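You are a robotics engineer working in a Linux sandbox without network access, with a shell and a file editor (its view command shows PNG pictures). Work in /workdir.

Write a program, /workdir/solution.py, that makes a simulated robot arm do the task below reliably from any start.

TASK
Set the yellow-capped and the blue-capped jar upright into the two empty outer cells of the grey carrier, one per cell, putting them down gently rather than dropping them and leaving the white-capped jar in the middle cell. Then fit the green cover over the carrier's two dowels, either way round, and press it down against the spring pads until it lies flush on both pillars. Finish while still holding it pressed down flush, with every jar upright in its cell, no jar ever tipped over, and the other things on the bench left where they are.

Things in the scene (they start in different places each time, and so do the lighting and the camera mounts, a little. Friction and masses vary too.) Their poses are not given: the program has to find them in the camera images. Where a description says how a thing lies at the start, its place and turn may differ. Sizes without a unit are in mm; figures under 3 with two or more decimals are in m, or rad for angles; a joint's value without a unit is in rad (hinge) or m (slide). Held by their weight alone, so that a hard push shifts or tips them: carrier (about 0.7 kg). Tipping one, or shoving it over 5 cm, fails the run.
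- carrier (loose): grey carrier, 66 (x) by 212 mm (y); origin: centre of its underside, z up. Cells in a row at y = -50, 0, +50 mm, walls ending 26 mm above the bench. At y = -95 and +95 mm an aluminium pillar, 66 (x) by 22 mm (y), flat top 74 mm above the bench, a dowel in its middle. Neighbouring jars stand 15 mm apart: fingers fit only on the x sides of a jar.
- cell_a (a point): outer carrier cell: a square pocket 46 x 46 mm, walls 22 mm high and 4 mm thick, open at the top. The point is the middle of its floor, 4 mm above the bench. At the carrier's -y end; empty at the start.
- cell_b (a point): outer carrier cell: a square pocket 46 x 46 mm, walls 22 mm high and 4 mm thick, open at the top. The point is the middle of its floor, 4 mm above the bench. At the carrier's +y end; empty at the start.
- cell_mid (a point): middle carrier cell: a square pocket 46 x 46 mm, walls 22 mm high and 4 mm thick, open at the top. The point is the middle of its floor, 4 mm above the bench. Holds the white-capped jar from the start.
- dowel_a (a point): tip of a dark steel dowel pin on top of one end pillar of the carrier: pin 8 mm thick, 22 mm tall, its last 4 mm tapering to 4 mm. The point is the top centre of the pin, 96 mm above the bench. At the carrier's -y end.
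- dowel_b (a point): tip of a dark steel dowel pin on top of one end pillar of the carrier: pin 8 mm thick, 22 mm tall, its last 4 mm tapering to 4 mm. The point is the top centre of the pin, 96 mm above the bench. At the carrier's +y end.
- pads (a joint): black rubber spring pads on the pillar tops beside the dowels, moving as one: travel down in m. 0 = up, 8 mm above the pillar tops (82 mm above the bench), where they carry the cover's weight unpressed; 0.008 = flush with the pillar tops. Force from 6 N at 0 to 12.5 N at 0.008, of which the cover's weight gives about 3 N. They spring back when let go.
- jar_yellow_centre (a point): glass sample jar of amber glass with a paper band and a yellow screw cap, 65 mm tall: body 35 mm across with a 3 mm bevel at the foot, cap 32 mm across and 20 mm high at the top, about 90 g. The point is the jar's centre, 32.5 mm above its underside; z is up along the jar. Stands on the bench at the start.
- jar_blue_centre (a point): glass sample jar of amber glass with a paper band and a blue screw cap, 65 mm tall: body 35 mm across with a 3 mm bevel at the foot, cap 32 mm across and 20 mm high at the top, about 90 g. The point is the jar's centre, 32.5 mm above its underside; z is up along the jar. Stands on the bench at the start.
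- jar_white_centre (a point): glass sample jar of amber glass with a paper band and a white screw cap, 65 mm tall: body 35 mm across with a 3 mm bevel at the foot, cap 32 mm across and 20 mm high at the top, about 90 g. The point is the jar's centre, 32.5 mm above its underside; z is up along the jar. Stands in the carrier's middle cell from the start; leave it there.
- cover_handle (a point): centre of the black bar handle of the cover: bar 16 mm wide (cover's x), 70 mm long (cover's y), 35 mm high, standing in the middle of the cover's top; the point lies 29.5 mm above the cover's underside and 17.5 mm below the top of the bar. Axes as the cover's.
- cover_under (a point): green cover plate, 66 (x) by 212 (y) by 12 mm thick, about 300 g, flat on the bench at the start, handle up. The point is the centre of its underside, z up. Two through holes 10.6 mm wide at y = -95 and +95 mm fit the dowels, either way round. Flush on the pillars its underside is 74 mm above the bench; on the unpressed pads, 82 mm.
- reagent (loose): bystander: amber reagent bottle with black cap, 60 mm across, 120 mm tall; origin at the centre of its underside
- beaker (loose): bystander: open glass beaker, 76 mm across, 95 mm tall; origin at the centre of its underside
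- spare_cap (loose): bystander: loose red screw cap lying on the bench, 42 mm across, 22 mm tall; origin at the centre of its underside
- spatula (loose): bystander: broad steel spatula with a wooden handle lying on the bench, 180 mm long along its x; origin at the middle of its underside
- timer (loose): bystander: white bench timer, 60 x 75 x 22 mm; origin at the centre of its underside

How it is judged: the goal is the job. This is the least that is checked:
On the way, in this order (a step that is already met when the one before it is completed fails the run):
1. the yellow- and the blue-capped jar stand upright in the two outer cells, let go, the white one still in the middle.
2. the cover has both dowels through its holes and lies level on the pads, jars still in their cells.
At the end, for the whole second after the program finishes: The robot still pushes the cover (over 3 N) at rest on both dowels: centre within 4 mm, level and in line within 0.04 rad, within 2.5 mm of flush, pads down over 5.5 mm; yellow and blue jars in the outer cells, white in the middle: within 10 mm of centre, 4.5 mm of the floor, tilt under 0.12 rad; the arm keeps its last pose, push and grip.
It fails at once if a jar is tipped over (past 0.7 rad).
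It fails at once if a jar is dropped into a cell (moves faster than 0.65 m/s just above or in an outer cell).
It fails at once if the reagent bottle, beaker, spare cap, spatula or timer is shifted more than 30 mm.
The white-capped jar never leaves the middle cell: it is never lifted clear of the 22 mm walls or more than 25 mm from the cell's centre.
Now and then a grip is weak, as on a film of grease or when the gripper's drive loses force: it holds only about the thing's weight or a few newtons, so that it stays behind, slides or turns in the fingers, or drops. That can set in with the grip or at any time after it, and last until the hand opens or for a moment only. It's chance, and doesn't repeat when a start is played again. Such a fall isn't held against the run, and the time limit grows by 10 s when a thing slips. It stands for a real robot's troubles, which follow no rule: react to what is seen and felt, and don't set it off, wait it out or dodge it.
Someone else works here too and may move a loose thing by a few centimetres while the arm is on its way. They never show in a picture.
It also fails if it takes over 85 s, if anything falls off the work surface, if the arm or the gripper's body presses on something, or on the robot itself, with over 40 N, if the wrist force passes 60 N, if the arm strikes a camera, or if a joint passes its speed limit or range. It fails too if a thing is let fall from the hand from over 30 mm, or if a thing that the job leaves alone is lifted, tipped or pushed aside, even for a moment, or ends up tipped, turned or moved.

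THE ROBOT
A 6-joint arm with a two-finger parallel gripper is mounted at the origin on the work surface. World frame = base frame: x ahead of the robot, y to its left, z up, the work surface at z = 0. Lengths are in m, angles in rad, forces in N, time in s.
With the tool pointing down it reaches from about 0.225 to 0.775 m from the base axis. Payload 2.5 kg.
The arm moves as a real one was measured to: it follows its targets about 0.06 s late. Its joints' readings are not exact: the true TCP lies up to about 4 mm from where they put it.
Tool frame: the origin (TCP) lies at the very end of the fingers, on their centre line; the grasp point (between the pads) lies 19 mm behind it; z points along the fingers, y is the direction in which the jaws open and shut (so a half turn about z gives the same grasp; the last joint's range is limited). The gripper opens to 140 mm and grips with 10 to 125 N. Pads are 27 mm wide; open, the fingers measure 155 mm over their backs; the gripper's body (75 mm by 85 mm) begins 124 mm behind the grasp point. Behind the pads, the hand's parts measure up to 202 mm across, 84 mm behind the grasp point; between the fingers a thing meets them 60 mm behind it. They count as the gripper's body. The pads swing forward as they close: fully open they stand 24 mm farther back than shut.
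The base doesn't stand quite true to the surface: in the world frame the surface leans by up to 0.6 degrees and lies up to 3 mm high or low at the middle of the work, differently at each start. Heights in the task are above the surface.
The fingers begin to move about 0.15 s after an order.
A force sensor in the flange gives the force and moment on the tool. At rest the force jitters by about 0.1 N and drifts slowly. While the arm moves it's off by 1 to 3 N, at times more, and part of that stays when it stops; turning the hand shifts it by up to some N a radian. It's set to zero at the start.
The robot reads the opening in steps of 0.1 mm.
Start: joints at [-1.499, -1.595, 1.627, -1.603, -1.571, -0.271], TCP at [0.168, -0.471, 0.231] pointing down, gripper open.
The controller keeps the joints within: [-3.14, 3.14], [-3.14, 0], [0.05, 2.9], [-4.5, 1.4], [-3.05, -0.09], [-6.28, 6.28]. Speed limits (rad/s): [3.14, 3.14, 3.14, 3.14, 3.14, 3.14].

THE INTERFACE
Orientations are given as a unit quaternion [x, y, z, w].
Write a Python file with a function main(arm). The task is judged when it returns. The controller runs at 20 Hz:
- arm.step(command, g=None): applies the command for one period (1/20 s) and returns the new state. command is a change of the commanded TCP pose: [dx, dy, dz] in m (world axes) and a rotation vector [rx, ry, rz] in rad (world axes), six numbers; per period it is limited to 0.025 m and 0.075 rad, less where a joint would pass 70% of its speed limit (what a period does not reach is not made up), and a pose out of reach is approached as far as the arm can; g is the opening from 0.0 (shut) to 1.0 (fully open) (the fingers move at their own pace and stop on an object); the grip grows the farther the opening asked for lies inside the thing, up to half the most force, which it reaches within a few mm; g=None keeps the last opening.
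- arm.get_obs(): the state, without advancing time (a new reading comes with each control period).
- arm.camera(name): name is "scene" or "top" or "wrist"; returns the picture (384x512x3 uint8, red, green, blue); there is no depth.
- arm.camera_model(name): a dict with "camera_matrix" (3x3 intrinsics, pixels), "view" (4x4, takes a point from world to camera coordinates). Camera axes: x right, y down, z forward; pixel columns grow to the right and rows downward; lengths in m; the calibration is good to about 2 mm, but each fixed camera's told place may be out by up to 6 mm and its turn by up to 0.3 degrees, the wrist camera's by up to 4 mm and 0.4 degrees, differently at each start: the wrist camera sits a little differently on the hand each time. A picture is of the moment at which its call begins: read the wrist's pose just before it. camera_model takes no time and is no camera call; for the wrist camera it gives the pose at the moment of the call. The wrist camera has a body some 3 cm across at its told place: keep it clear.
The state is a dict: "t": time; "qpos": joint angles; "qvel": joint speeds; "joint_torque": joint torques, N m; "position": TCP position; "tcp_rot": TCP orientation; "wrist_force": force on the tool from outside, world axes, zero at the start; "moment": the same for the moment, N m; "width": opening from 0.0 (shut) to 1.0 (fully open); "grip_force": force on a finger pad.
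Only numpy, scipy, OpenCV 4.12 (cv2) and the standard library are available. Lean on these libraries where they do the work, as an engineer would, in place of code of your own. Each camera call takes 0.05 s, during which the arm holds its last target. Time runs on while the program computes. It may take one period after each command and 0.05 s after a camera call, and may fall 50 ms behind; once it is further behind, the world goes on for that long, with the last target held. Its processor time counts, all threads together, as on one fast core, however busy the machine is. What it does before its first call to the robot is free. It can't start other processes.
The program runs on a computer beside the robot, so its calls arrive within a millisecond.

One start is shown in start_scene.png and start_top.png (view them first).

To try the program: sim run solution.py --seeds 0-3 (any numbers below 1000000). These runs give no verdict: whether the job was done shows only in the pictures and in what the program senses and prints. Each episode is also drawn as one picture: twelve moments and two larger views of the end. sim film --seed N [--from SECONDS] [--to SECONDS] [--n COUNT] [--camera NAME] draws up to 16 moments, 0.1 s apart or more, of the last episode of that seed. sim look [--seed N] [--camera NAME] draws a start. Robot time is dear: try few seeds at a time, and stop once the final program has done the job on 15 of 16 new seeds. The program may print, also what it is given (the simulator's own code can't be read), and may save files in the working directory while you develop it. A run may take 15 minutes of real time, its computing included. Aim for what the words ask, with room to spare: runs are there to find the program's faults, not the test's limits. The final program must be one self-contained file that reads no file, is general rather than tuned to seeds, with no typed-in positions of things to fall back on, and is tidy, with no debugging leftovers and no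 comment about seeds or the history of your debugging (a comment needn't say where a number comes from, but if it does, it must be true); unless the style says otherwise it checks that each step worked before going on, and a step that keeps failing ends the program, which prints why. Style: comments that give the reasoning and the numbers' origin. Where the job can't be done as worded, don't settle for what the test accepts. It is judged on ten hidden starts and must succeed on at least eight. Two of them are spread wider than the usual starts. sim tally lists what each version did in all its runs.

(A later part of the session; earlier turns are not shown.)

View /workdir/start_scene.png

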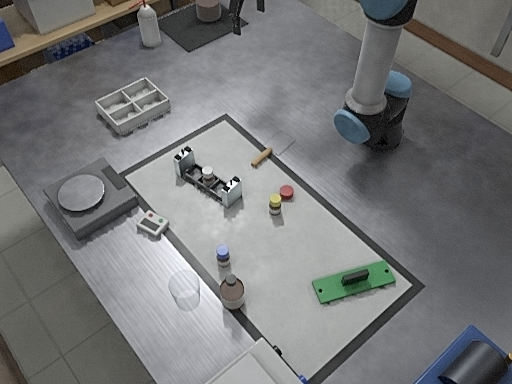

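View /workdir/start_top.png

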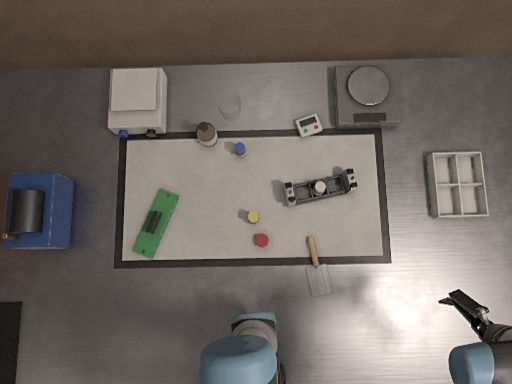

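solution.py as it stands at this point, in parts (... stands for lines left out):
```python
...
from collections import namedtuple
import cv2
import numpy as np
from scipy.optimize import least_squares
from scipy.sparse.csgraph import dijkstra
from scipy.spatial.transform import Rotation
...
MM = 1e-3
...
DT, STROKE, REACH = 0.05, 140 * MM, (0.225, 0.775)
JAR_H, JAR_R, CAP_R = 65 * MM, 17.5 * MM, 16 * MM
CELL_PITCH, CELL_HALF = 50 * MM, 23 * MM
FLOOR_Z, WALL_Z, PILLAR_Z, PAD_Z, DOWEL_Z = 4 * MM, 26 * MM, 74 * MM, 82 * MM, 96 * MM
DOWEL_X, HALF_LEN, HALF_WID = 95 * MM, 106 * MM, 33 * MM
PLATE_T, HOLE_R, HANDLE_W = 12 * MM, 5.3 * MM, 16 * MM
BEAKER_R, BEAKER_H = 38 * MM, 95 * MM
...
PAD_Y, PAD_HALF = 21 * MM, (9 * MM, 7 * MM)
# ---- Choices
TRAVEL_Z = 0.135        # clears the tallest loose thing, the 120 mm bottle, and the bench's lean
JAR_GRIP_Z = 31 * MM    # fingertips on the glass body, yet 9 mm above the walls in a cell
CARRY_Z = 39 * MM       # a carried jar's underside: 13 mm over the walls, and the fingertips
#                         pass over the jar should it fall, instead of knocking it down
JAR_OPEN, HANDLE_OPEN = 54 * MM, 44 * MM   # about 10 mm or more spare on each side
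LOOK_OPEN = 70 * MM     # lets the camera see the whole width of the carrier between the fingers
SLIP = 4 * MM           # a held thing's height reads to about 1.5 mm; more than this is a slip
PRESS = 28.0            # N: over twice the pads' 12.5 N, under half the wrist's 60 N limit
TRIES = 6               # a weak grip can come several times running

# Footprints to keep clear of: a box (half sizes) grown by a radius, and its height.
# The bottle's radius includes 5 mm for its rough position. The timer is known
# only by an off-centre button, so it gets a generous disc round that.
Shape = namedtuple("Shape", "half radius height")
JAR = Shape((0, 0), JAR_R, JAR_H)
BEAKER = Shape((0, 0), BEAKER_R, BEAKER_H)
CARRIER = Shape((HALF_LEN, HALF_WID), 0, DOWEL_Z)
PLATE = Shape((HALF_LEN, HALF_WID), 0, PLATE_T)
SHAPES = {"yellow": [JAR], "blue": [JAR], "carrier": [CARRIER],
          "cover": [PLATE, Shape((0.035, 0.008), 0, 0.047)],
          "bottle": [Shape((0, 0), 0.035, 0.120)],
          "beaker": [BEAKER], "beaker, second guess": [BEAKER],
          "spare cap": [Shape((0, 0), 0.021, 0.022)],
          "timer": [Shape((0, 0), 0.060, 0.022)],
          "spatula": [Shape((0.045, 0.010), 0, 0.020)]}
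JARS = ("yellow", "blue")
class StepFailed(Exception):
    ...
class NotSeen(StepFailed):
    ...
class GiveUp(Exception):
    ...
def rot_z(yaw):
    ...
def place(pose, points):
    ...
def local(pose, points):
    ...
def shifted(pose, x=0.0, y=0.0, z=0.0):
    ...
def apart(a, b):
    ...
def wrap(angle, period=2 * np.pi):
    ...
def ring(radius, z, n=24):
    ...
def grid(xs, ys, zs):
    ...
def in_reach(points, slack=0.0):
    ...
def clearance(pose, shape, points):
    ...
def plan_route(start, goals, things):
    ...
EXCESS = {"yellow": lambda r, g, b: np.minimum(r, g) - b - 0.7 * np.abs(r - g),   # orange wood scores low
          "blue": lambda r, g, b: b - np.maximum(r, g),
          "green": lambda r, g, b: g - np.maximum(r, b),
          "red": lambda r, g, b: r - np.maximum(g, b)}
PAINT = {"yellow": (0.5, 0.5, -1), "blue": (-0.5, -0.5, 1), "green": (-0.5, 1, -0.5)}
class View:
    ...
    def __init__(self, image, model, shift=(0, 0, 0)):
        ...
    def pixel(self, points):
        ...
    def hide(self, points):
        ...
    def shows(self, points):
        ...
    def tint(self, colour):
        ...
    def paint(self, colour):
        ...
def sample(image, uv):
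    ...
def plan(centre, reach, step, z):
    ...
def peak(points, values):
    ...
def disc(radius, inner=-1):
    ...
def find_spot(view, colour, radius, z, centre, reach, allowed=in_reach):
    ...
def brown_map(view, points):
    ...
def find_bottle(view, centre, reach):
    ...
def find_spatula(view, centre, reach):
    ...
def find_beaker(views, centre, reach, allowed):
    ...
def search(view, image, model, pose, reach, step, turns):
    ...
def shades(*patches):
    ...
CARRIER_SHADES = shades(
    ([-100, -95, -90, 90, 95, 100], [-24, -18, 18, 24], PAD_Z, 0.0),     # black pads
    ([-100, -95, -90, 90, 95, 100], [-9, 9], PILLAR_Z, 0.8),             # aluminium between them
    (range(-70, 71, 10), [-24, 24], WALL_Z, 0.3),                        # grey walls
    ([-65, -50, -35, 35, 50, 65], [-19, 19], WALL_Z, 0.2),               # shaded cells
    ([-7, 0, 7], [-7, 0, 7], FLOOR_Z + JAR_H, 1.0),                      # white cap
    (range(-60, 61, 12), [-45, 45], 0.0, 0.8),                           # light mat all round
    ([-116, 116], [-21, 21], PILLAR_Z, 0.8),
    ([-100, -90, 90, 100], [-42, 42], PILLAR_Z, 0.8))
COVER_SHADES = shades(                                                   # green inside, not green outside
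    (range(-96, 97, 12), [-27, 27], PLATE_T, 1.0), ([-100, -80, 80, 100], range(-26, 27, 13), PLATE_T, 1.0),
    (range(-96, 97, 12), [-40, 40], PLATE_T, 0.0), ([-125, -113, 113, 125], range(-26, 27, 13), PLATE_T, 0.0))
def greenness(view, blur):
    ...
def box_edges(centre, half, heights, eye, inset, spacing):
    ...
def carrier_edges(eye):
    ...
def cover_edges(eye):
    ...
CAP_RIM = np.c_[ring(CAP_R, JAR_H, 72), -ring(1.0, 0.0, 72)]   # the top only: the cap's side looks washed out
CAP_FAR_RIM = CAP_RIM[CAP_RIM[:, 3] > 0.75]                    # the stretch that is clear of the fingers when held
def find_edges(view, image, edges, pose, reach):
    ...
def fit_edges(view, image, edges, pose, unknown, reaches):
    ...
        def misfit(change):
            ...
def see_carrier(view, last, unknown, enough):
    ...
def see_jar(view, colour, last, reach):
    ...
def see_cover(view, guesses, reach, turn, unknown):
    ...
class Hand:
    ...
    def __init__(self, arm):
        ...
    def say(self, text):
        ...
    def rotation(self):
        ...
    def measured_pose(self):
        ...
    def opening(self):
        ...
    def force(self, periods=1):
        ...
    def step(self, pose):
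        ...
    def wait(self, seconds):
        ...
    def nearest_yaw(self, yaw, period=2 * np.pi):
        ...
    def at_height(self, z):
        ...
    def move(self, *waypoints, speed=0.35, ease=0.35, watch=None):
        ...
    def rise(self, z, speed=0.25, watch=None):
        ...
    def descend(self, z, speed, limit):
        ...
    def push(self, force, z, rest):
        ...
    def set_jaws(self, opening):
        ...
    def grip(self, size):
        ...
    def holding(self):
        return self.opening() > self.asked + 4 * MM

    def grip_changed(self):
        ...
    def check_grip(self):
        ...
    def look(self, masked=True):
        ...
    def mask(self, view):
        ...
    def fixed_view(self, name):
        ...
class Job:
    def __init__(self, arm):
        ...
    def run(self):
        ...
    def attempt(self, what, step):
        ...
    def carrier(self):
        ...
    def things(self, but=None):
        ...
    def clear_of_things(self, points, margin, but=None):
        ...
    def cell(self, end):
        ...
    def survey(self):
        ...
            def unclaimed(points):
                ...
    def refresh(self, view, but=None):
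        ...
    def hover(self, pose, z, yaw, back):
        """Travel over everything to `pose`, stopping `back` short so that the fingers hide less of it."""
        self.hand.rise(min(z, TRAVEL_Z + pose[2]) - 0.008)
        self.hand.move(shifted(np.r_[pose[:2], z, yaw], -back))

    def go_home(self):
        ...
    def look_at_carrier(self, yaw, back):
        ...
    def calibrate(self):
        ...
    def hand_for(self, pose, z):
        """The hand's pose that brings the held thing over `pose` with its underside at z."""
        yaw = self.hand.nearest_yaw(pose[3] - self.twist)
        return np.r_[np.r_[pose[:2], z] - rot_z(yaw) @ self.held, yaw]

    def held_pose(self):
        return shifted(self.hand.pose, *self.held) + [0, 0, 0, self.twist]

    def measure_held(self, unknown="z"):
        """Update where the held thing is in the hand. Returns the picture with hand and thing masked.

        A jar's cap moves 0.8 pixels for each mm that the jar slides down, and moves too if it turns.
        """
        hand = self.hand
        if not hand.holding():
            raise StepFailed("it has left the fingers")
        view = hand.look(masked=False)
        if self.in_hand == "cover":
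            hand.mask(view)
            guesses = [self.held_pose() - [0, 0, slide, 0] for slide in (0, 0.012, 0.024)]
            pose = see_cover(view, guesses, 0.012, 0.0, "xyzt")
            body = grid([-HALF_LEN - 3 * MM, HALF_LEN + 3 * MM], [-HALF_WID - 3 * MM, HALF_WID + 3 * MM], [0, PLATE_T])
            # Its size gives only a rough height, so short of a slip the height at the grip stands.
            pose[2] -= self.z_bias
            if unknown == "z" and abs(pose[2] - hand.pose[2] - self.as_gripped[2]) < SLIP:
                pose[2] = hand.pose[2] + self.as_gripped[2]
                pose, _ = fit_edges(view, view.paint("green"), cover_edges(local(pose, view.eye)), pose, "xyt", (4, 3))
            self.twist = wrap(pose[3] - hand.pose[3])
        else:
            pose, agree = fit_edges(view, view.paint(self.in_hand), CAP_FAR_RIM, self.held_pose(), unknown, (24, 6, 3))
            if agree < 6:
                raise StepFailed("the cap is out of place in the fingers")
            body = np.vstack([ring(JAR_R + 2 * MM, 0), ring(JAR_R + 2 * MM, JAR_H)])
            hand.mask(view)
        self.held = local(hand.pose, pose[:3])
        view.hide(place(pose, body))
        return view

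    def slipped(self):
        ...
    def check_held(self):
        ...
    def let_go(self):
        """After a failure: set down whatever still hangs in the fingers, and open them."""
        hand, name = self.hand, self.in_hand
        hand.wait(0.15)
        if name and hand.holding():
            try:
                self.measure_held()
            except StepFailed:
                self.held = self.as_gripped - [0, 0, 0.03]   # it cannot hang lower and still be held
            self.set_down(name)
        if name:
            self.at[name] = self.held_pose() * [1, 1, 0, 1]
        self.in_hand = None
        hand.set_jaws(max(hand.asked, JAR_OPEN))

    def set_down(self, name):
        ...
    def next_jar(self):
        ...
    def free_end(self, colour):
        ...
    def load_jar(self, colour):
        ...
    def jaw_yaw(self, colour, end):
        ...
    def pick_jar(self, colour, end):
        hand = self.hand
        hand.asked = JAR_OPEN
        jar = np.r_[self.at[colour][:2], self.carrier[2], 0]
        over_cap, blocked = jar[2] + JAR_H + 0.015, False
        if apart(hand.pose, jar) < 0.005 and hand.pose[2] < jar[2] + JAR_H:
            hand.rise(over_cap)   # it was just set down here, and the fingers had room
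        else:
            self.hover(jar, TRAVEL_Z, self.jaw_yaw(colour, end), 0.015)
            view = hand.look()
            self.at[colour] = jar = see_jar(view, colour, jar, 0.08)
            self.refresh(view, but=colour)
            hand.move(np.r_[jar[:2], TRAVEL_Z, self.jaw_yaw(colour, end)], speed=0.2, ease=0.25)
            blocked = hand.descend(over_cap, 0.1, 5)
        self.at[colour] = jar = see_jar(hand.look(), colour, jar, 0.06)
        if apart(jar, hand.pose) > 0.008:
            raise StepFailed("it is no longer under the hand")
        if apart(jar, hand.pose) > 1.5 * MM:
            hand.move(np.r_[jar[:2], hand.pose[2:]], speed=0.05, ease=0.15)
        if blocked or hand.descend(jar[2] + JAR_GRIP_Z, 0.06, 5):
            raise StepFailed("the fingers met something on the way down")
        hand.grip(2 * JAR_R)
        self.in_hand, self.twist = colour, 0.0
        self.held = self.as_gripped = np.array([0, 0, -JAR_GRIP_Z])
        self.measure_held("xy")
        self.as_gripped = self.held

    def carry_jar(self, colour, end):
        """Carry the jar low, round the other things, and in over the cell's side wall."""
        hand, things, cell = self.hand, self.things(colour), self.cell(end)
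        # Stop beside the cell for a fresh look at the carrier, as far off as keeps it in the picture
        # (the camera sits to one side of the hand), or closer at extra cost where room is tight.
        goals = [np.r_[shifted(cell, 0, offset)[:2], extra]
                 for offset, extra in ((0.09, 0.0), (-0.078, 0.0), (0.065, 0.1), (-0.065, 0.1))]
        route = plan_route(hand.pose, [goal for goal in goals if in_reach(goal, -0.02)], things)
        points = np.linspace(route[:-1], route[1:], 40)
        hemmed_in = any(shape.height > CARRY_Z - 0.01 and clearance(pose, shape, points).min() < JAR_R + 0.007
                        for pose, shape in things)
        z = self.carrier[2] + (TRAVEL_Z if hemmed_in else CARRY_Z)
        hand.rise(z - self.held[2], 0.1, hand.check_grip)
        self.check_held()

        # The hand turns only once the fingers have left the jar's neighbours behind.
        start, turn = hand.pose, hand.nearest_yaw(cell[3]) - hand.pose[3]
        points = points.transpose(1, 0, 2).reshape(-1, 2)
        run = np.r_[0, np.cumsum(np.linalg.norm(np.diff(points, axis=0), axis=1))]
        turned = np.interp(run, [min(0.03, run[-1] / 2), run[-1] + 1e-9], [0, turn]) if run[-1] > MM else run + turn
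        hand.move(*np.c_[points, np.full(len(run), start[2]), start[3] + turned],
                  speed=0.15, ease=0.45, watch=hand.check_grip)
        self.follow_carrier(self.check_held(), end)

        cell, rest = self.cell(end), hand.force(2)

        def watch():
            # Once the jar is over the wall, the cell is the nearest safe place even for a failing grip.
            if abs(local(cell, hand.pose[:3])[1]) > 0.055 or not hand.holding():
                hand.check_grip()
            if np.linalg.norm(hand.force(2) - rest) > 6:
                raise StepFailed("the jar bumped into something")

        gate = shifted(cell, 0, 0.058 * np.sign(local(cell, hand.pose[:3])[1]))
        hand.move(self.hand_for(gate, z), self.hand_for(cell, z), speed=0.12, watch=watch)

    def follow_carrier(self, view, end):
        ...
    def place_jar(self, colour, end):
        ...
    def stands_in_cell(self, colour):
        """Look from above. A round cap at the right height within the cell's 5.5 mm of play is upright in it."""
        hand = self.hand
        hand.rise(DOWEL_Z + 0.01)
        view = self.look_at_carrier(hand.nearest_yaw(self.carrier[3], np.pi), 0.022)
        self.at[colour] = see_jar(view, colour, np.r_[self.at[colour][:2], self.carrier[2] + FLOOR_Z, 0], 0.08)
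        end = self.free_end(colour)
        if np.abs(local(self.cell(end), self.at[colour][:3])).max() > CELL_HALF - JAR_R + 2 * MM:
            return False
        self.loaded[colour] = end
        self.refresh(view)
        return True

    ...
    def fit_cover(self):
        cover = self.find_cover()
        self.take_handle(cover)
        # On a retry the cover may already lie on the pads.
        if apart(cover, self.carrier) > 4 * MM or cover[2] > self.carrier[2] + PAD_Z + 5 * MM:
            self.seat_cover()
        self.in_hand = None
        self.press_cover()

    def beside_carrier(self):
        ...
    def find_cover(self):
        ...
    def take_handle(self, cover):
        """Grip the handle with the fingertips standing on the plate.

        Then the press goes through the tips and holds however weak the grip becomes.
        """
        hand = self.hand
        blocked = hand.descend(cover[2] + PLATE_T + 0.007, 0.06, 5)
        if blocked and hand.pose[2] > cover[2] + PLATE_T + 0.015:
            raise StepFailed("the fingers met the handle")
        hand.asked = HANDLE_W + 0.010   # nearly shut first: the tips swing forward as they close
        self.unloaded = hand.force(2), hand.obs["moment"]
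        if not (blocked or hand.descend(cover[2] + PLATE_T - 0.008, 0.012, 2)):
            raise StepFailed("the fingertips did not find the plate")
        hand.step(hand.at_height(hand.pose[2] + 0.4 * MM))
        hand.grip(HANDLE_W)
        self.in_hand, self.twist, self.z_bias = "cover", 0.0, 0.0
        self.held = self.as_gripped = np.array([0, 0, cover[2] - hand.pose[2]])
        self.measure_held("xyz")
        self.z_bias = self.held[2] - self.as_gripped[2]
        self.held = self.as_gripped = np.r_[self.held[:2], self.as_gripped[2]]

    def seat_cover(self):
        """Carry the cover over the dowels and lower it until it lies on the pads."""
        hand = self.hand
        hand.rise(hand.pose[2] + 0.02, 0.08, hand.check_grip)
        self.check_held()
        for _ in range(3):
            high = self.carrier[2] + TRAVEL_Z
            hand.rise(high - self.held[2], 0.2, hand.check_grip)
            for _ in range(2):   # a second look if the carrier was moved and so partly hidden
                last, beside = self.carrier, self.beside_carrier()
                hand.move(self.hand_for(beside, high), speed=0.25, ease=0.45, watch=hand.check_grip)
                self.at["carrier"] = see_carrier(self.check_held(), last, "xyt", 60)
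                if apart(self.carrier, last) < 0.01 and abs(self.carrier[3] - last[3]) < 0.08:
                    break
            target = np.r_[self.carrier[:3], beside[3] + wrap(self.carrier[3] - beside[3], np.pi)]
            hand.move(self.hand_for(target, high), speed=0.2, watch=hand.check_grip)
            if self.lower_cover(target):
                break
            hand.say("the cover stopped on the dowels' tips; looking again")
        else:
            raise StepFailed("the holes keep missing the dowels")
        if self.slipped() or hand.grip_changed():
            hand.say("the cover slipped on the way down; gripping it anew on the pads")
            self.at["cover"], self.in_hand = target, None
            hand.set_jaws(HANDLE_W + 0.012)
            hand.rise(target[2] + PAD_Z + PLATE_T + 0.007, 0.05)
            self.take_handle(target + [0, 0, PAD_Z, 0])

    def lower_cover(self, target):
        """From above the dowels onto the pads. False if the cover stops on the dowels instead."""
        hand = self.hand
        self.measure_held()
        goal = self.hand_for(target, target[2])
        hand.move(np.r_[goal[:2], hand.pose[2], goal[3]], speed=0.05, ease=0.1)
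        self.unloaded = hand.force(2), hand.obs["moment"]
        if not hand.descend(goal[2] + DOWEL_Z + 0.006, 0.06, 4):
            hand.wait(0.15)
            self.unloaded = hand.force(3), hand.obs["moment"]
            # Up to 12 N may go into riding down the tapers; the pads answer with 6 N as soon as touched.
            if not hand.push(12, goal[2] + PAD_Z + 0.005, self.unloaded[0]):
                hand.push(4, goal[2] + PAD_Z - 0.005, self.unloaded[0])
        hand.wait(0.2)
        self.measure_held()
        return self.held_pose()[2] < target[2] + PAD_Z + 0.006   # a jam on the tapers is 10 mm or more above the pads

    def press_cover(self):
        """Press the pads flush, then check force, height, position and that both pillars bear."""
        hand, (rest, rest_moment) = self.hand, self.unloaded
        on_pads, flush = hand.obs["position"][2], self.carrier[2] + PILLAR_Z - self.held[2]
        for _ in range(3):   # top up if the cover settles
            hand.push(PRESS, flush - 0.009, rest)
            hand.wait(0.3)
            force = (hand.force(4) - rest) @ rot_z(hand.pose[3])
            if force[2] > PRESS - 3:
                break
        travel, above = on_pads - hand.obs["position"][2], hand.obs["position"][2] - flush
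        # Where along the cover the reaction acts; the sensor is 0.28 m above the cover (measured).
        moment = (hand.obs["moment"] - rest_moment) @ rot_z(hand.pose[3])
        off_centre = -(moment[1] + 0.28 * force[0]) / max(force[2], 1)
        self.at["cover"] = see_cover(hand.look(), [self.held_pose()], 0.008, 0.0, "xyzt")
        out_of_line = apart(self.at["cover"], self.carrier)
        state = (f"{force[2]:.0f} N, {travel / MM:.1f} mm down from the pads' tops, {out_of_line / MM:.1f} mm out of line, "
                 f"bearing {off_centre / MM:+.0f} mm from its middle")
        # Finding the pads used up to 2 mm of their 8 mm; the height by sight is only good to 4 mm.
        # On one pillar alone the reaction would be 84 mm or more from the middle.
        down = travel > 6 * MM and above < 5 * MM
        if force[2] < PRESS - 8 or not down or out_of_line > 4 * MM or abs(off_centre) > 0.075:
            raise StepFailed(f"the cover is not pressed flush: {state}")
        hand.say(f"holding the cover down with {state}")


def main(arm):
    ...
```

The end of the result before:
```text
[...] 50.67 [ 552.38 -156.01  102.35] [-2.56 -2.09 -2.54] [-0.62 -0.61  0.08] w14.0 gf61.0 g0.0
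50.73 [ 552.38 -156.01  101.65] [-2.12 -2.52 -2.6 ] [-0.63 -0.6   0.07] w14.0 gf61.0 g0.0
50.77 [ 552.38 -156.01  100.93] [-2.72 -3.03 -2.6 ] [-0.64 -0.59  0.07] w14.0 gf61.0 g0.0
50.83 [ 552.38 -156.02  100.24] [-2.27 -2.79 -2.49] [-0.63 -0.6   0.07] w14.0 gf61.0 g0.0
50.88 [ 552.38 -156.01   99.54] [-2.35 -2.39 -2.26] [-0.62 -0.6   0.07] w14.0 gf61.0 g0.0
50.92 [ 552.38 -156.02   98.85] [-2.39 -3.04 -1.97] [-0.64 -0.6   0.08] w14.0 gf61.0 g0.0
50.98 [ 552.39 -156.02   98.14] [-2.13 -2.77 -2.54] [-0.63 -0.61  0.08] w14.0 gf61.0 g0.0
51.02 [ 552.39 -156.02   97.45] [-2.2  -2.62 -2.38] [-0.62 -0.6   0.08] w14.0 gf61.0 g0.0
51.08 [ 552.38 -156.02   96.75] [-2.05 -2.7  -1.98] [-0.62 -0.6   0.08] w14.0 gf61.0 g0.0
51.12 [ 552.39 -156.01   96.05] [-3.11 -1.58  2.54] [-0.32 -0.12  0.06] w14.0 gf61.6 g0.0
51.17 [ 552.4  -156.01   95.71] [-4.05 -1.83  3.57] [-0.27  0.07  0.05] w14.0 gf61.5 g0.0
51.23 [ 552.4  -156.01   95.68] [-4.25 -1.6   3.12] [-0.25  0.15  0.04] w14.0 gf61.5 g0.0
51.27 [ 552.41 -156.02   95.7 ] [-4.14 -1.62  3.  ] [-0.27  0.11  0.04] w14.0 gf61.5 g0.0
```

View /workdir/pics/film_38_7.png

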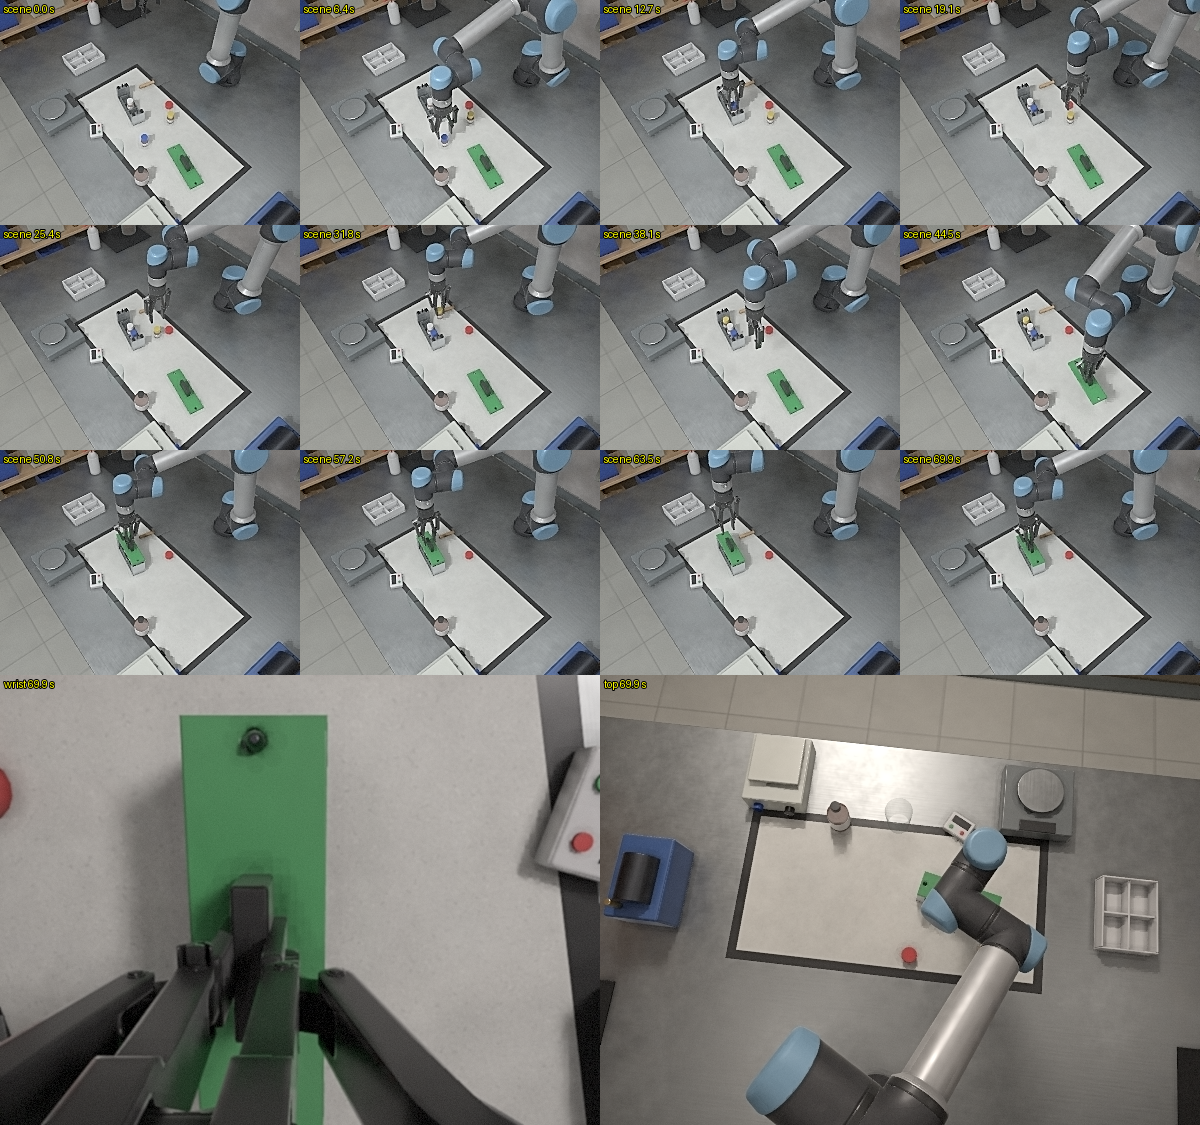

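```bash
cd /workdir; python3 - <<'E'
s=open('solution.py').read()
def rep(a,b):
    global s
    assert s.count(a)==1,(a,s.count(a)); s=s.replace(a,b)
rep("reads to about 1.5 mm;","reads to about 2 mm;")
rep("TRIES = 6 ","NUDGE = 10 * MM         # the dowels' tapers may shift the carrier a little under the cover\nTRIES = 6 ")
rep("apart(cover, self.carrier) > 4 * MM or","apart(cover, self.carrier) > NUDGE or")
rep("out_of_line > 4 * MM","out_of_line > NUDGE")
rep("        # Finding the pads used up to 2 mm","        # A cover not on both dowels could not come within 22 mm of flush at both ends.\n        # Finding the pads used up to 2 mm")
rep("return self.opening() > self.asked + 4 * MM",'return self.opening() > self.asked + 4 * MM and self.obs["grip_force"] > 0.1')
rep("self.hand.rise(min(z, TRAVEL_Z + pose[2]) - 0.008)","self.hand.rise(max(TRAVEL_Z, z - 0.03))")
rep("        hand.rise(DOWEL_Z + 0.01)\n","        hand.rise(TRAVEL_Z)\n")
rep('''    def measure_held(self, unknown="z"):''','''    def take(self, name, size, z):
        """Grip a thing whose underside is at z, and note where it sits in the hand."""
        self.hand.grip(size)
        self.in_hand, self.twist = name, 0.0
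        self.held = self.as_gripped = np.array([0, 0, z - self.hand.pose[2]])
        self.measure_held(just_gripped=True)
        self.as_gripped = self.held

    def measure_held(self, just_gripped=False):''')
rep('''            pose[2] -= self.z_bias
            if unknown == "z" and abs(''','''            if just_gripped:
                self.z_bias = pose[2] - guesses[0][2]
            pose[2] -= self.z_bias
            if abs(''')
rep('''            pose, agree = fit_edges(view, view.paint(self.in_hand)''','''            unknown = "xy" if just_gripped else "z"
            pose, agree = fit_edges(view, view.paint(self.in_hand)''')
a=s.index("        hand.grip(2 * JAR_R)");b=s.index("\n    def carry_jar")
s=s[:a]+"        self.take(colour, 2 * JAR_R, jar[2])\n"+s[b:]
a=s.index("        hand.grip(HANDLE_W)");b=s.index("\n    def seat_cover")
s=s[:a]+'        self.take("cover", HANDLE_W, cover[2])\n'+s[b:]
rep("        hand.wait(0.15)\n        if name and","        hand.wait(0.25)   # time for the fingers to close if they are empty\n        if name and")
open('solution.py','w').write(s)
E
sed -n '/^class Job/,$p' solution.py; awk 'length>122' solution.py; python3 -m pyflakes solution.py 2>&1 | head
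```

```text
class Job:
    def __init__(self, arm):
        self.hand = Hand(arm)
        self.home = self.hand.pose    # from here the arm hides nothing from the fixed cameras
        self.at = {}                  # name -> last known pose
        self.loaded = {}              # jar -> the end of the carrier (+1 or -1) in whose cell it stands
        self.in_hand = None           # name of the thing that hangs in the fingers
        self.held = None              # the centre of its underside in the hand's frame
        self.as_gripped = None        # `held` just after the grip
        self.twist = 0.0              # the held cover's yaw in the hand
        self.z_bias = 0.0             # how much too high the camera reads the held cover
        self.unloaded = None          # wrist force and moment before pushing on the cover

    def run(self):
        self.attempt("finding the things", self.survey)
        self.attempt("calibrating the wrist camera", self.calibrate)
        for _ in JARS:
            colour = self.next_jar()
            self.attempt(f"loading the {colour} jar", lambda: self.load_jar(colour))
        self.attempt("fitting the cover", self.fit_cover)

    def attempt(self, what, step):
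        lost = False
        for _ in range(TRIES):
            try:
                if lost:
                    self.go_home()
                    self.survey()
                return step()
            except StepFailed as why:
                self.hand.say(f"{what}: {why}")
                lost = isinstance(why, NotSeen) and step != self.survey
                self.let_go()
        raise GiveUp(f"{what} failed {TRIES} times")

    # ---------------------------------------------------------------- the map
    @property
    def carrier(self):
        return self.at["carrier"]

    def things(self, but=None):
        return [(pose, shape) for name, pose in self.at.items() if name != but for shape in SHAPES[name]]

    def clear_of_things(self, points, margin, but=None):
        return np.all([clearance(pose, shape, points) > margin for pose, shape in self.things(but)], axis=0)

    def cell(self, end):
        """Pose of a jar standing in the cell at the end +1 or -1, facing that end.

        A hand of this yaw has its camera over the nearer pillar, clear of the fingers.
        """
        return shifted(self.carrier, end * CELL_PITCH, 0, FLOOR_Z) + [0, 0, 0, np.pi * (end < 0)]

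    def survey(self):
        """Map everything within reach ahead of the robot from the fixed cameras, to about 1 cm."""
        top, scene = self.hand.fixed_view("top"), self.hand.fixed_view("scene")
        middle, reach = np.array([np.mean(REACH), 0, 0, 0]), 0.42
        found = {"bottle": find_bottle(top, middle, reach), "spatula": find_spatula(top, middle, reach)}

        # The thresholds are about half the least contrast that these caps show.
        for name, colour, radius, z, least in (("yellow", "yellow", CAP_R, 0.06, 0.07),
                                               ("blue", "blue", CAP_R, 0.06, 0.09),
                                               ("spare cap", "red", 0.021, 0.02, 0.15)):
            pose, contrast = find_spot(top, colour, radius, z, middle, reach)
            found[name] = pose if contrast > least else None

        green, points = greenness(top, 0.7), plan(middle, reach + 0.1, 0.004, PLATE_T)
        pose, _ = peak(points, cv2.filter2D(sample(green, top.pixel(points)), -1, np.float32(disc(HALF_LEN / 0.004))))
        pose, _ = search(top, green, COVER_SHADES, pose, 0.032, 0.008, np.arange(0, np.pi, 0.1))
        pose, score = search(top, green, COVER_SHADES, pose, 0.010, 0.002, np.arange(-0.1, 0.11, 0.025))
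        found["cover"] = pose if score > 0.7 else None

        grey = cv2.GaussianBlur(top.grey, (0, 0), 1.5)
        known = "carrier" in self.at   # then keep its height, and which end is which
        centre, window, turns = ((self.carrier, 0.08, np.arange(-0.6, 0.7, 0.15)) if known
                                 else (middle, reach, np.arange(0, np.pi, 0.15)))
        pose, _ = search(top, grey, CARRIER_SHADES, centre, window, 0.01, turns)
        pose, score = search(top, grey, CARRIER_SHADES, pose, 0.012, 0.003, np.arange(-0.15, 0.16, 0.03))
        unmoved = known and apart(pose, centre) < 0.015   # then the wrist camera's pose is the better one
        found["carrier"] = pose if score > 0.65 and not unmoved else None

        self.at.update({name: pose for name, pose in found.items() if pose is not None})
        missing = [name for name in (*JARS, "carrier", "cover") if name not in self.at]
        if missing:
            raise NotSeen(f"not found: {', '.join(missing)}")

        if "beaker" not in self.at:
            def unclaimed(points):
                return in_reach(points, 0.08) & self.clear_of_things(points, 0.025)

            beakers = find_beaker((top, scene), middle, reach, unclaimed)
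            button, contrast = find_spot(top, "green", 0.005, 0.022, middle, reach, unclaimed)
            self.at.update(zip(("beaker", "beaker, second guess"), beakers))
            if contrast > 0.035:
                self.at["timer"] = button

    def refresh(self, view, but=None):
        """Someone may have moved a tall neighbour: update those that this wrist picture shows whole."""
        for colour in JARS:
            if colour != but and colour not in self.loaded:
                pose, contrast = find_spot(view, colour, CAP_R, JAR_H, self.at[colour], 0.06)
                if contrast > 0.12 and view.shows(place(pose, ring(JAR_R, JAR_H))):
                    self.at[colour] = pose
        if "bottle" in self.at:
            pose = find_bottle(view, self.at["bottle"], 0.06)
            if pose is not None and view.shows(place(pose, ring(0.035, 0.085))):
                self.at["bottle"] = pose
        pose, score = search(view, greenness(view, 3), COVER_SHADES, self.at["cover"], 0.054, 0.006,
                             np.arange(-0.3, 0.31, 0.1))
        if score > 0.9:
            self.at["cover"] = pose

    def hover(self, pose, z, yaw, back):
        """Travel over everything to `pose`, stopping `back` short so that the fingers hide less of it."""
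        self.hand.rise(max(TRAVEL_Z, z - 0.03))
        self.hand.move(shifted(np.r_[pose[:2], z, yaw], -back))

    def go_home(self):
        self.hand.rise(self.home[2])
        self.hand.move(np.r_[self.home[:3], self.hand.pose[3]])

    def look_at_carrier(self, yaw, back):
        """Measure the carrier from a height at which both pillars are in the picture."""
        self.hand.asked = LOOK_OPEN
        for _ in range(2):
            last = self.carrier
            self.hover(last, 0.165, yaw, back)
            view = self.hand.look()
            self.at["carrier"] = see_carrier(view, last, "xyzt", 115)
            if apart(self.carrier, last) < 0.02:   # otherwise it was off-centre: look again
                break
        return view

    def calibrate(self):
        """Find the wrist camera's sideways offset from two looks at the carrier a quarter turn apart.

        The offset turns with the hand while the carrier stays, which separates the two.
        """
        hand = self.hand
        self.look_at_carrier(hand.nearest_yaw(self.carrier[3] + np.pi / 2, np.pi), 0.045)
        first, first_axes = self.carrier, hand.rotation()[:2, :2]
        view = self.look_at_carrier(hand.nearest_yaw(self.cell(self.free_end(self.next_jar()))[3]), 0.022)
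        axes = hand.rotation()[:2, :2]
        shift = np.linalg.solve(first_axes - axes, (self.carrier - first)[:2])
        if np.linalg.norm(shift) > 9 * MM:   # the mount's 4 mm and 0.4 degrees come to under 7 mm
            raise StepFailed("the carrier moved between the two pictures")
        hand.camera_shift[:2] += shift
        self.at["carrier"] = self.carrier + np.r_[axes @ shift, 0, 0]
        self.refresh(view)

    # ------------------------------------------------------- things in the hand
    def hand_for(self, pose, z):
        """The hand's pose that brings the held thing over `pose` with its underside at z."""
        yaw = self.hand.nearest_yaw(pose[3] - self.twist)
        return np.r_[np.r_[pose[:2], z] - rot_z(yaw) @ self.held, yaw]

    def held_pose(self):
        return shifted(self.hand.pose, *self.held) + [0, 0, 0, self.twist]

    def take(self, name, size, z):
        """Grip a thing whose underside is at z, and note where it sits in the hand."""
        self.hand.grip(size)
        self.in_hand, self.twist = name, 0.0
        self.held = self.as_gripped = np.array([0, 0, z - self.hand.pose[2]])
        self.measure_held(just_gripped=True)
        self.as_gripped = self.held

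    def measure_held(self, just_gripped=False):
        """Update where the held thing is in the hand. Returns the picture with hand and thing masked.

        A jar's cap moves 0.8 pixels for each mm that the jar slides down, and moves too if it turns.
        """
        hand = self.hand
        if not hand.holding():
            raise StepFailed("it has left the fingers")
        view = hand.look(masked=False)
        if self.in_hand == "cover":
            hand.mask(view)
            guesses = [self.held_pose() - [0, 0, slide, 0] for slide in (0, 0.012, 0.024)]
            pose = see_cover(view, guesses, 0.012, 0.0, "xyzt")
            body = grid([-HALF_LEN - 3 * MM, HALF_LEN + 3 * MM], [-HALF_WID - 3 * MM, HALF_WID + 3 * MM], [0, PLATE_T])
            # Its size gives only a rough height, so short of a slip the height at the grip stands.
            if just_gripped:
                self.z_bias = pose[2] - guesses[0][2]
            pose[2] -= self.z_bias
            if abs(pose[2] - hand.pose[2] - self.as_gripped[2]) < SLIP:
                pose[2] = hand.pose[2] + self.as_gripped[2]
                pose, _ = fit_edges(view, view.paint("green"), cover_edges(local(pose, view.eye)), pose, "xyt", (4, 3))
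            self.twist = wrap(pose[3] - hand.pose[3])
        else:
            unknown = "xy" if just_gripped else "z"
            pose, agree = fit_edges(view, view.paint(self.in_hand), CAP_FAR_RIM, self.held_pose(), unknown, (24, 6, 3))
            if agree < 6:
                raise StepFailed("the cap is out of place in the fingers")
            body = np.vstack([ring(JAR_R + 2 * MM, 0), ring(JAR_R + 2 * MM, JAR_H)])
            hand.mask(view)
        self.held = local(hand.pose, pose[:3])
        view.hide(place(pose, body))
        return view

    def slipped(self):
        return np.linalg.norm(self.held - self.as_gripped) > SLIP

    def check_held(self):
        view = self.measure_held()
        if self.slipped():
            raise StepFailed(f"it slipped {np.linalg.norm(self.held - self.as_gripped) / MM:.0f} mm in the fingers")
        return view

    def let_go(self):
        """After a failure: set down whatever still hangs in the fingers, and open them."""
        hand, name = self.hand, self.in_hand
        hand.wait(0.25)   # time for the fingers to close if they are empty
        if name and hand.holding():
            try:
                self.measure_held()
            except StepFailed:
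                self.held = self.as_gripped - [0, 0, 0.03]   # it cannot hang lower and still be held
            self.set_down(name)
        if name:
            self.at[name] = self.held_pose() * [1, 1, 0, 1]
        self.in_hand = None
        hand.set_jaws(max(hand.asked, JAR_OPEN))

    def set_down(self, name):
        """Retrace the way from the grip as far as the first bare bench, and put the thing down there."""
        hand = self.hand
        origin, slide = hand.trail[0], max(0, self.as_gripped[2] - self.held[2])
        outline = grid(np.linspace(-HALF_LEN, HALF_LEN, 11), [-HALF_WID, 0, HALF_WID], [0]) if name == "cover" \
            else ring(JAR_R, 0, 8)
        way, surface = [], self.carrier[2]
        for pose in hand.trail[::-1]:
            way.append(pose + [0, 0, slide, 0])
            if apart(pose, origin) < MM:
                surface = origin[2] + self.as_gripped[2]
                break
            if self.clear_of_things(place(pose, outline), 0.015, name).all():
                break
        if len(way) > 1:
            hand.move(*way, speed=0.15)
        if hand.holding():
            # Fast while surely clear (the bench's lean and the slide are each good to 4 mm), then by touch.
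            if not hand.descend(surface - self.held[2] + 0.009, 0.08, 5):
                hand.descend(surface - self.as_gripped[2] - 0.005, 0.015, 2.5)

    # ------------------------------------------------------------------- jars
    def next_jar(self):
        """The one nearest the carrier goes first, since it may stand in the other's way."""
        return min((c for c in JARS if c not in self.loaded), key=lambda c: clearance(self.carrier, CARRIER, self.at[c]))

    def free_end(self, colour):
        ends = [end for end in (1, -1) if end not in self.loaded.values()]
        return min(ends, key=lambda end: apart(self.cell(end), self.at[colour]))

    def load_jar(self, colour):
        # On a retry the jar may already have slid from the fingers into a cell.
        if clearance(self.carrier, CARRIER, self.at[colour]) < 0.015 and self.stands_in_cell(colour):
            return
        end = self.free_end(colour)
        self.pick_jar(colour, end)
        self.carry_jar(colour, end)
        self.place_jar(colour, end)
        if not self.stands_in_cell(colour):
            raise StepFailed("it does not stand in the cell")

    def jaw_yaw(self, colour, end):
        """The yaw to grip a jar at: first 25 mm of room for the fingers, then the least turning."""
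        hand = self.hand
        pads = grid([-0.014, 0, 0.014], [-0.036, -0.026, 0.026, 0.036], [0])   # reach down to 31 mm
        links = grid([-0.018, 0.018], [-0.07, -0.05, 0.05, 0.07], [0])         # stay above about 100 mm
        yaws = hand.pose[3] + np.radians(np.arange(-180, 180, 10))
        cost = np.abs(yaws - hand.pose[3]) + 1.2 * np.abs(wrap(yaws - self.cell(end)[3]))
        for part, z in ((pads, 0.025), (links, 0.09)):
            points = np.array([place(np.r_[self.at[colour][:3], yaw], part) for yaw in yaws])
            for pose, shape in self.things(colour):
                if shape.height > z:
                    cost += ((0.025 - clearance(pose, shape, points).min(1)).clip(0) / 0.006) ** 2
        return hand.nearest_yaw(yaws[cost.argmin()])

    def pick_jar(self, colour, end):
        hand = self.hand
        hand.asked = JAR_OPEN
        jar = np.r_[self.at[colour][:2], self.carrier[2], 0]
        over_cap, blocked = jar[2] + JAR_H + 0.015, False
        if apart(hand.pose, jar) < 0.005 and hand.pose[2] < jar[2] + JAR_H:
            hand.rise(over_cap)   # it was just set down here, and the fingers had room
        else:
            self.hover(jar, TRAVEL_Z, self.jaw_yaw(colour, end), 0.015)
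            view = hand.look()
            self.at[colour] = jar = see_jar(view, colour, jar, 0.08)
            self.refresh(view, but=colour)
            hand.move(np.r_[jar[:2], TRAVEL_Z, self.jaw_yaw(colour, end)], speed=0.2, ease=0.25)
            blocked = hand.descend(over_cap, 0.1, 5)
        self.at[colour] = jar = see_jar(hand.look(), colour, jar, 0.06)
        if apart(jar, hand.pose) > 0.008:
            raise StepFailed("it is no longer under the hand")
        if apart(jar, hand.pose) > 1.5 * MM:
            hand.move(np.r_[jar[:2], hand.pose[2:]], speed=0.05, ease=0.15)
        if blocked or hand.descend(jar[2] + JAR_GRIP_Z, 0.06, 5):
            raise StepFailed("the fingers met something on the way down")
        self.take(colour, 2 * JAR_R, jar[2])

    def carry_jar(self, colour, end):
        """Carry the jar low, round the other things, and in over the cell's side wall."""
        hand, things, cell = self.hand, self.things(colour), self.cell(end)
        # Stop beside the cell for a fresh look at the carrier, as far off as keeps it in the picture
        # (the camera sits to one side of the hand), or closer at extra cost where room is tight.
        goals = [np.r_[shifted(cell, 0, offset)[:2], extra]
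                 for offset, extra in ((0.09, 0.0), (-0.078, 0.0), (0.065, 0.1), (-0.065, 0.1))]
        route = plan_route(hand.pose, [goal for goal in goals if in_reach(goal, -0.02)], things)
        points = np.linspace(route[:-1], route[1:], 40)
        hemmed_in = any(shape.height > CARRY_Z - 0.01 and clearance(pose, shape, points).min() < JAR_R + 0.007
                        for pose, shape in things)
        z = self.carrier[2] + (TRAVEL_Z if hemmed_in else CARRY_Z)
        hand.rise(z - self.held[2], 0.1, hand.check_grip)
        self.check_held()

        # The hand turns only once the fingers have left the jar's neighbours behind.
        start, turn = hand.pose, hand.nearest_yaw(cell[3]) - hand.pose[3]
        points = points.transpose(1, 0, 2).reshape(-1, 2)
        run = np.r_[0, np.cumsum(np.linalg.norm(np.diff(points, axis=0), axis=1))]
        turned = np.interp(run, [min(0.03, run[-1] / 2), run[-1] + 1e-9], [0, turn]) if run[-1] > MM else run + turn
        hand.move(*np.c_[points, np.full(len(run), start[2]), start[3] + turned],
                  speed=0.15, ease=0.45, watch=hand.check_grip)
        self.follow_carrier(self.check_held(), end)

        cell, rest = self.cell(end), hand.force(2)

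        def watch():
            # Once the jar is over the wall, the cell is the nearest safe place even for a failing grip.
            if abs(local(cell, hand.pose[:3])[1]) > 0.055 or not hand.holding():
                hand.check_grip()
            if np.linalg.norm(hand.force(2) - rest) > 6:
                raise StepFailed("the jar bumped into something")

        gate = shifted(cell, 0, 0.058 * np.sign(local(cell, hand.pose[:3])[1]))
        hand.move(self.hand_for(gate, z), self.hand_for(cell, z), speed=0.12, watch=watch)

    def follow_carrier(self, view, end):
        """Check the carrier in a close picture, and find it anew if it has been moved.

        Such a picture shows one end only and is good to about 2 mm, so the look from
        above stands if it is confirmed. A true fit has 40 to 90 points agreeing, a false one about 20.
        """
        last = self.carrier
        pose, agree = fit_edges(view, view.grey, carrier_edges(local(last, view.eye)), last, "xyt", (4, 3, 2))
        if agree < 30 or apart(shifted(pose, end * CELL_PITCH), self.cell(end)) > 3 * MM:
            self.at["carrier"] = see_carrier(view, last, "xyt", 40)

    def place_jar(self, colour, end):
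        hand = self.hand
        self.follow_carrier(self.measure_held(), end)
        cell = self.cell(end)
        goal = self.hand_for(cell, cell[2])
        if apart(goal, hand.pose) > 0.02:
            raise StepFailed("the carrier was moved")
        if apart(goal, hand.pose) > 0.5 * MM:
            hand.move(np.r_[goal[:2], hand.pose[2], goal[3]], speed=0.05, ease=0.15)
        # Briskly to just over the walls, warily past their rim, by touch for the last 5 mm. A jar
        # that has slid down in a weak grip gives no touch, so the stroke ends 4 mm past the floor.
        touched = hand.descend(goal[2] + CARRY_Z, 0.1, 4) if hand.pose[2] > goal[2] + CARRY_Z else False
        touched = touched or hand.descend(goal[2] + 0.005, 0.03, 3) or hand.descend(goal[2] - 0.004, 0.012, 2)
        if touched and hand.pose[2] > goal[2] + 0.008:
            self.measure_held()   # it may have slid since the last picture and so met the floor early
            if self.held_pose()[2] > cell[2] + 0.010:
                raise StepFailed("the jar met the cell's wall")
        self.at[colour], self.in_hand = cell, None
        hand.set_jaws(JAR_OPEN)

    def stands_in_cell(self, colour):
        """Look from above. A round cap at the right height within the cell's 5.5 mm of play is upright in it."""
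        hand = self.hand
        hand.rise(TRAVEL_Z)
        view = self.look_at_carrier(hand.nearest_yaw(self.carrier[3], np.pi), 0.022)
        self.at[colour] = see_jar(view, colour, np.r_[self.at[colour][:2], self.carrier[2] + FLOOR_Z, 0], 0.08)
        end = self.free_end(colour)
        if np.abs(local(self.cell(end), self.at[colour][:3])).max() > CELL_HALF - JAR_R + 2 * MM:
            return False
        self.loaded[colour] = end
        self.refresh(view)
        return True

    # ------------------------------------------------------------------ cover
    def fit_cover(self):
        cover = self.find_cover()
        self.take_handle(cover)
        # On a retry the cover may already lie on the pads.
        if apart(cover, self.carrier) > NUDGE or cover[2] > self.carrier[2] + PAD_Z + 5 * MM:
            self.seat_cover()
        self.in_hand = None
        self.press_cover()

    def beside_carrier(self):
        """Where to hold the cover so that the camera sees both pillars past it, with the yaw to fit it at.

        The camera sits to one side of the hand, so each way round has its own side of
        the carrier. Take the one nearer the middle of the arm's reach.
        """
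        options = [shifted(self.carrier + [0, 0, 0, turn], -0.022, 0.12) for turn in (0, np.pi)]
        return min(options, key=lambda pose: abs(np.hypot(*pose[:2]) - np.mean(REACH)))

    def find_cover(self):
        """Measure the cover from above and bring the open fingers to just over its handle."""
        hand, last = self.hand, self.at["cover"]
        heights = [0, PAD_Z] if apart(last, self.carrier) < 0.15 else [0]   # it may have slipped onto the carrier
        guesses = [np.r_[last[:2], self.carrier[2] + z, last[3]] for z in heights]
        fitting = self.beside_carrier()[3]
        hand.asked = LOOK_OPEN
        self.hover(guesses[-1], TRAVEL_Z + heights[-1], hand.nearest_yaw(fitting + wrap(last[3] - fitting, np.pi)), 0.02)
        self.at["cover"] = cover = see_cover(hand.look(), guesses, 0.064, 0.5, "xyzt")
        hand.asked = HANDLE_OPEN
        hand.move(np.r_[cover[:2], hand.pose[2], hand.nearest_yaw(cover[3], np.pi)], speed=0.2, ease=0.25)
        blocked = hand.descend(cover[2] + 0.062, 0.12, 5)   # 15 mm over the handle
        self.at["cover"] = see_cover(hand.look(), [cover], 0.048, 0.3, "xyzt")
        if apart(self.at["cover"], cover) > 4 * MM or abs(self.at["cover"][3] - cover[3]) > 0.05:
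            raise StepFailed("it was moved while the hand came down")
        if blocked:
            raise StepFailed("the fingers met something on the way down")
        return cover

    def take_handle(self, cover):
        """Grip the handle with the fingertips standing on the plate.

        Then the press goes through the tips and holds however weak the grip becomes.
        """
        hand = self.hand
        blocked = hand.descend(cover[2] + PLATE_T + 0.007, 0.06, 5)
        if blocked and hand.pose[2] > cover[2] + PLATE_T + 0.015:
            raise StepFailed("the fingers met the handle")
        hand.asked = HANDLE_W + 0.010   # nearly shut first: the tips swing forward as they close
        self.unloaded = hand.force(2), hand.obs["moment"]
        if not (blocked or hand.descend(cover[2] + PLATE_T - 0.008, 0.012, 2)):
            raise StepFailed("the fingertips did not find the plate")
        hand.step(hand.at_height(hand.pose[2] + 0.4 * MM))
        self.take("cover", HANDLE_W, cover[2])

    def seat_cover(self):
        """Carry the cover over the dowels and lower it until it lies on the pads."""
        hand = self.hand
        hand.rise(hand.pose[2] + 0.02, 0.08, hand.check_grip)
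        self.check_held()
        for _ in range(3):
            high = self.carrier[2] + TRAVEL_Z
            hand.rise(high - self.held[2], 0.2, hand.check_grip)
            for _ in range(2):   # a second look if the carrier was moved and so partly hidden
                last, beside = self.carrier, self.beside_carrier()
                hand.move(self.hand_for(beside, high), speed=0.25, ease=0.45, watch=hand.check_grip)
                self.at["carrier"] = see_carrier(self.check_held(), last, "xyt", 60)
                if apart(self.carrier, last) < 0.01 and abs(self.carrier[3] - last[3]) < 0.08:
                    break
            target = np.r_[self.carrier[:3], beside[3] + wrap(self.carrier[3] - beside[3], np.pi)]
            hand.move(self.hand_for(target, high), speed=0.2, watch=hand.check_grip)
            if self.lower_cover(target):
                break
            hand.say("the cover stopped on the dowels' tips; looking again")
        else:
            raise StepFailed("the holes keep missing the dowels")
        if self.slipped() or hand.grip_changed():
            hand.say("the cover slipped on the way down; gripping it anew on the pads")
            self.at["cover"], self.in_hand = target, None
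            hand.set_jaws(HANDLE_W + 0.012)
            hand.rise(target[2] + PAD_Z + PLATE_T + 0.007, 0.05)
            self.take_handle(target + [0, 0, PAD_Z, 0])

    def lower_cover(self, target):
        """From above the dowels onto the pads. False if the cover stops on the dowels instead."""
        hand = self.hand
        self.measure_held()
        goal = self.hand_for(target, target[2])
        hand.move(np.r_[goal[:2], hand.pose[2], goal[3]], speed=0.05, ease=0.1)
        self.unloaded = hand.force(2), hand.obs["moment"]
        if not hand.descend(goal[2] + DOWEL_Z + 0.006, 0.06, 4):
            hand.wait(0.15)
            self.unloaded = hand.force(3), hand.obs["moment"]
            # Up to 12 N may go into riding down the tapers; the pads answer with 6 N as soon as touched.
            if not hand.push(12, goal[2] + PAD_Z + 0.005, self.unloaded[0]):
                hand.push(4, goal[2] + PAD_Z - 0.005, self.unloaded[0])
        hand.wait(0.2)
        self.measure_held()
        return self.held_pose()[2] < target[2] + PAD_Z + 0.006   # a jam on the tapers is 10 mm or more above the pads

    def press_cover(self):
        """Press the pads flush, then check force, height, position and that both pillars bear."""
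        hand, (rest, rest_moment) = self.hand, self.unloaded
        on_pads, flush = hand.obs["position"][2], self.carrier[2] + PILLAR_Z - self.held[2]
        for _ in range(3):   # top up if the cover settles
            hand.push(PRESS, flush - 0.009, rest)
            hand.wait(0.3)
            force = (hand.force(4) - rest) @ rot_z(hand.pose[3])
            if force[2] > PRESS - 3:
                break
        travel, above = on_pads - hand.obs["position"][2], hand.obs["position"][2] - flush
        # Where along the cover the reaction acts; the sensor is 0.28 m above the cover (measured).
        moment = (hand.obs["moment"] - rest_moment) @ rot_z(hand.pose[3])
        off_centre = -(moment[1] + 0.28 * force[0]) / max(force[2], 1)
        self.at["cover"] = see_cover(hand.look(), [self.held_pose()], 0.008, 0.0, "xyzt")
        out_of_line = apart(self.at["cover"], self.carrier)
        state = (f"{force[2]:.0f} N, {travel / MM:.1f} mm down from the pads' tops, {out_of_line / MM:.1f} mm out of line, "
                 f"bearing {off_centre / MM:+.0f} mm from its middle")
        # A cover not on both dowels could not come within 22 mm of flush at both ends.
        # Finding the pads used up to 2 mm of their 8 mm; the height by sight is only good to 4 mm.
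        # On one pillar alone the reaction would be 84 mm or more from the middle.
        down = travel > 6 * MM and above < 5 * MM
        if force[2] < PRESS - 8 or not down or out_of_line > NUDGE or abs(off_centre) > 0.075:
            raise StepFailed(f"the cover is not pressed flush: {state}")
        hand.say(f"holding the cover down with {state}")


def main(arm):
    try:
        Job(arm).run()
    except GiveUp as why:
        print(f"Stopped: {why}.")
        state = (f"{force[2]:.0f} N, {travel / MM:.1f} mm down from the pads' tops, {out_of_line / MM:.1f} mm out of line, "
```

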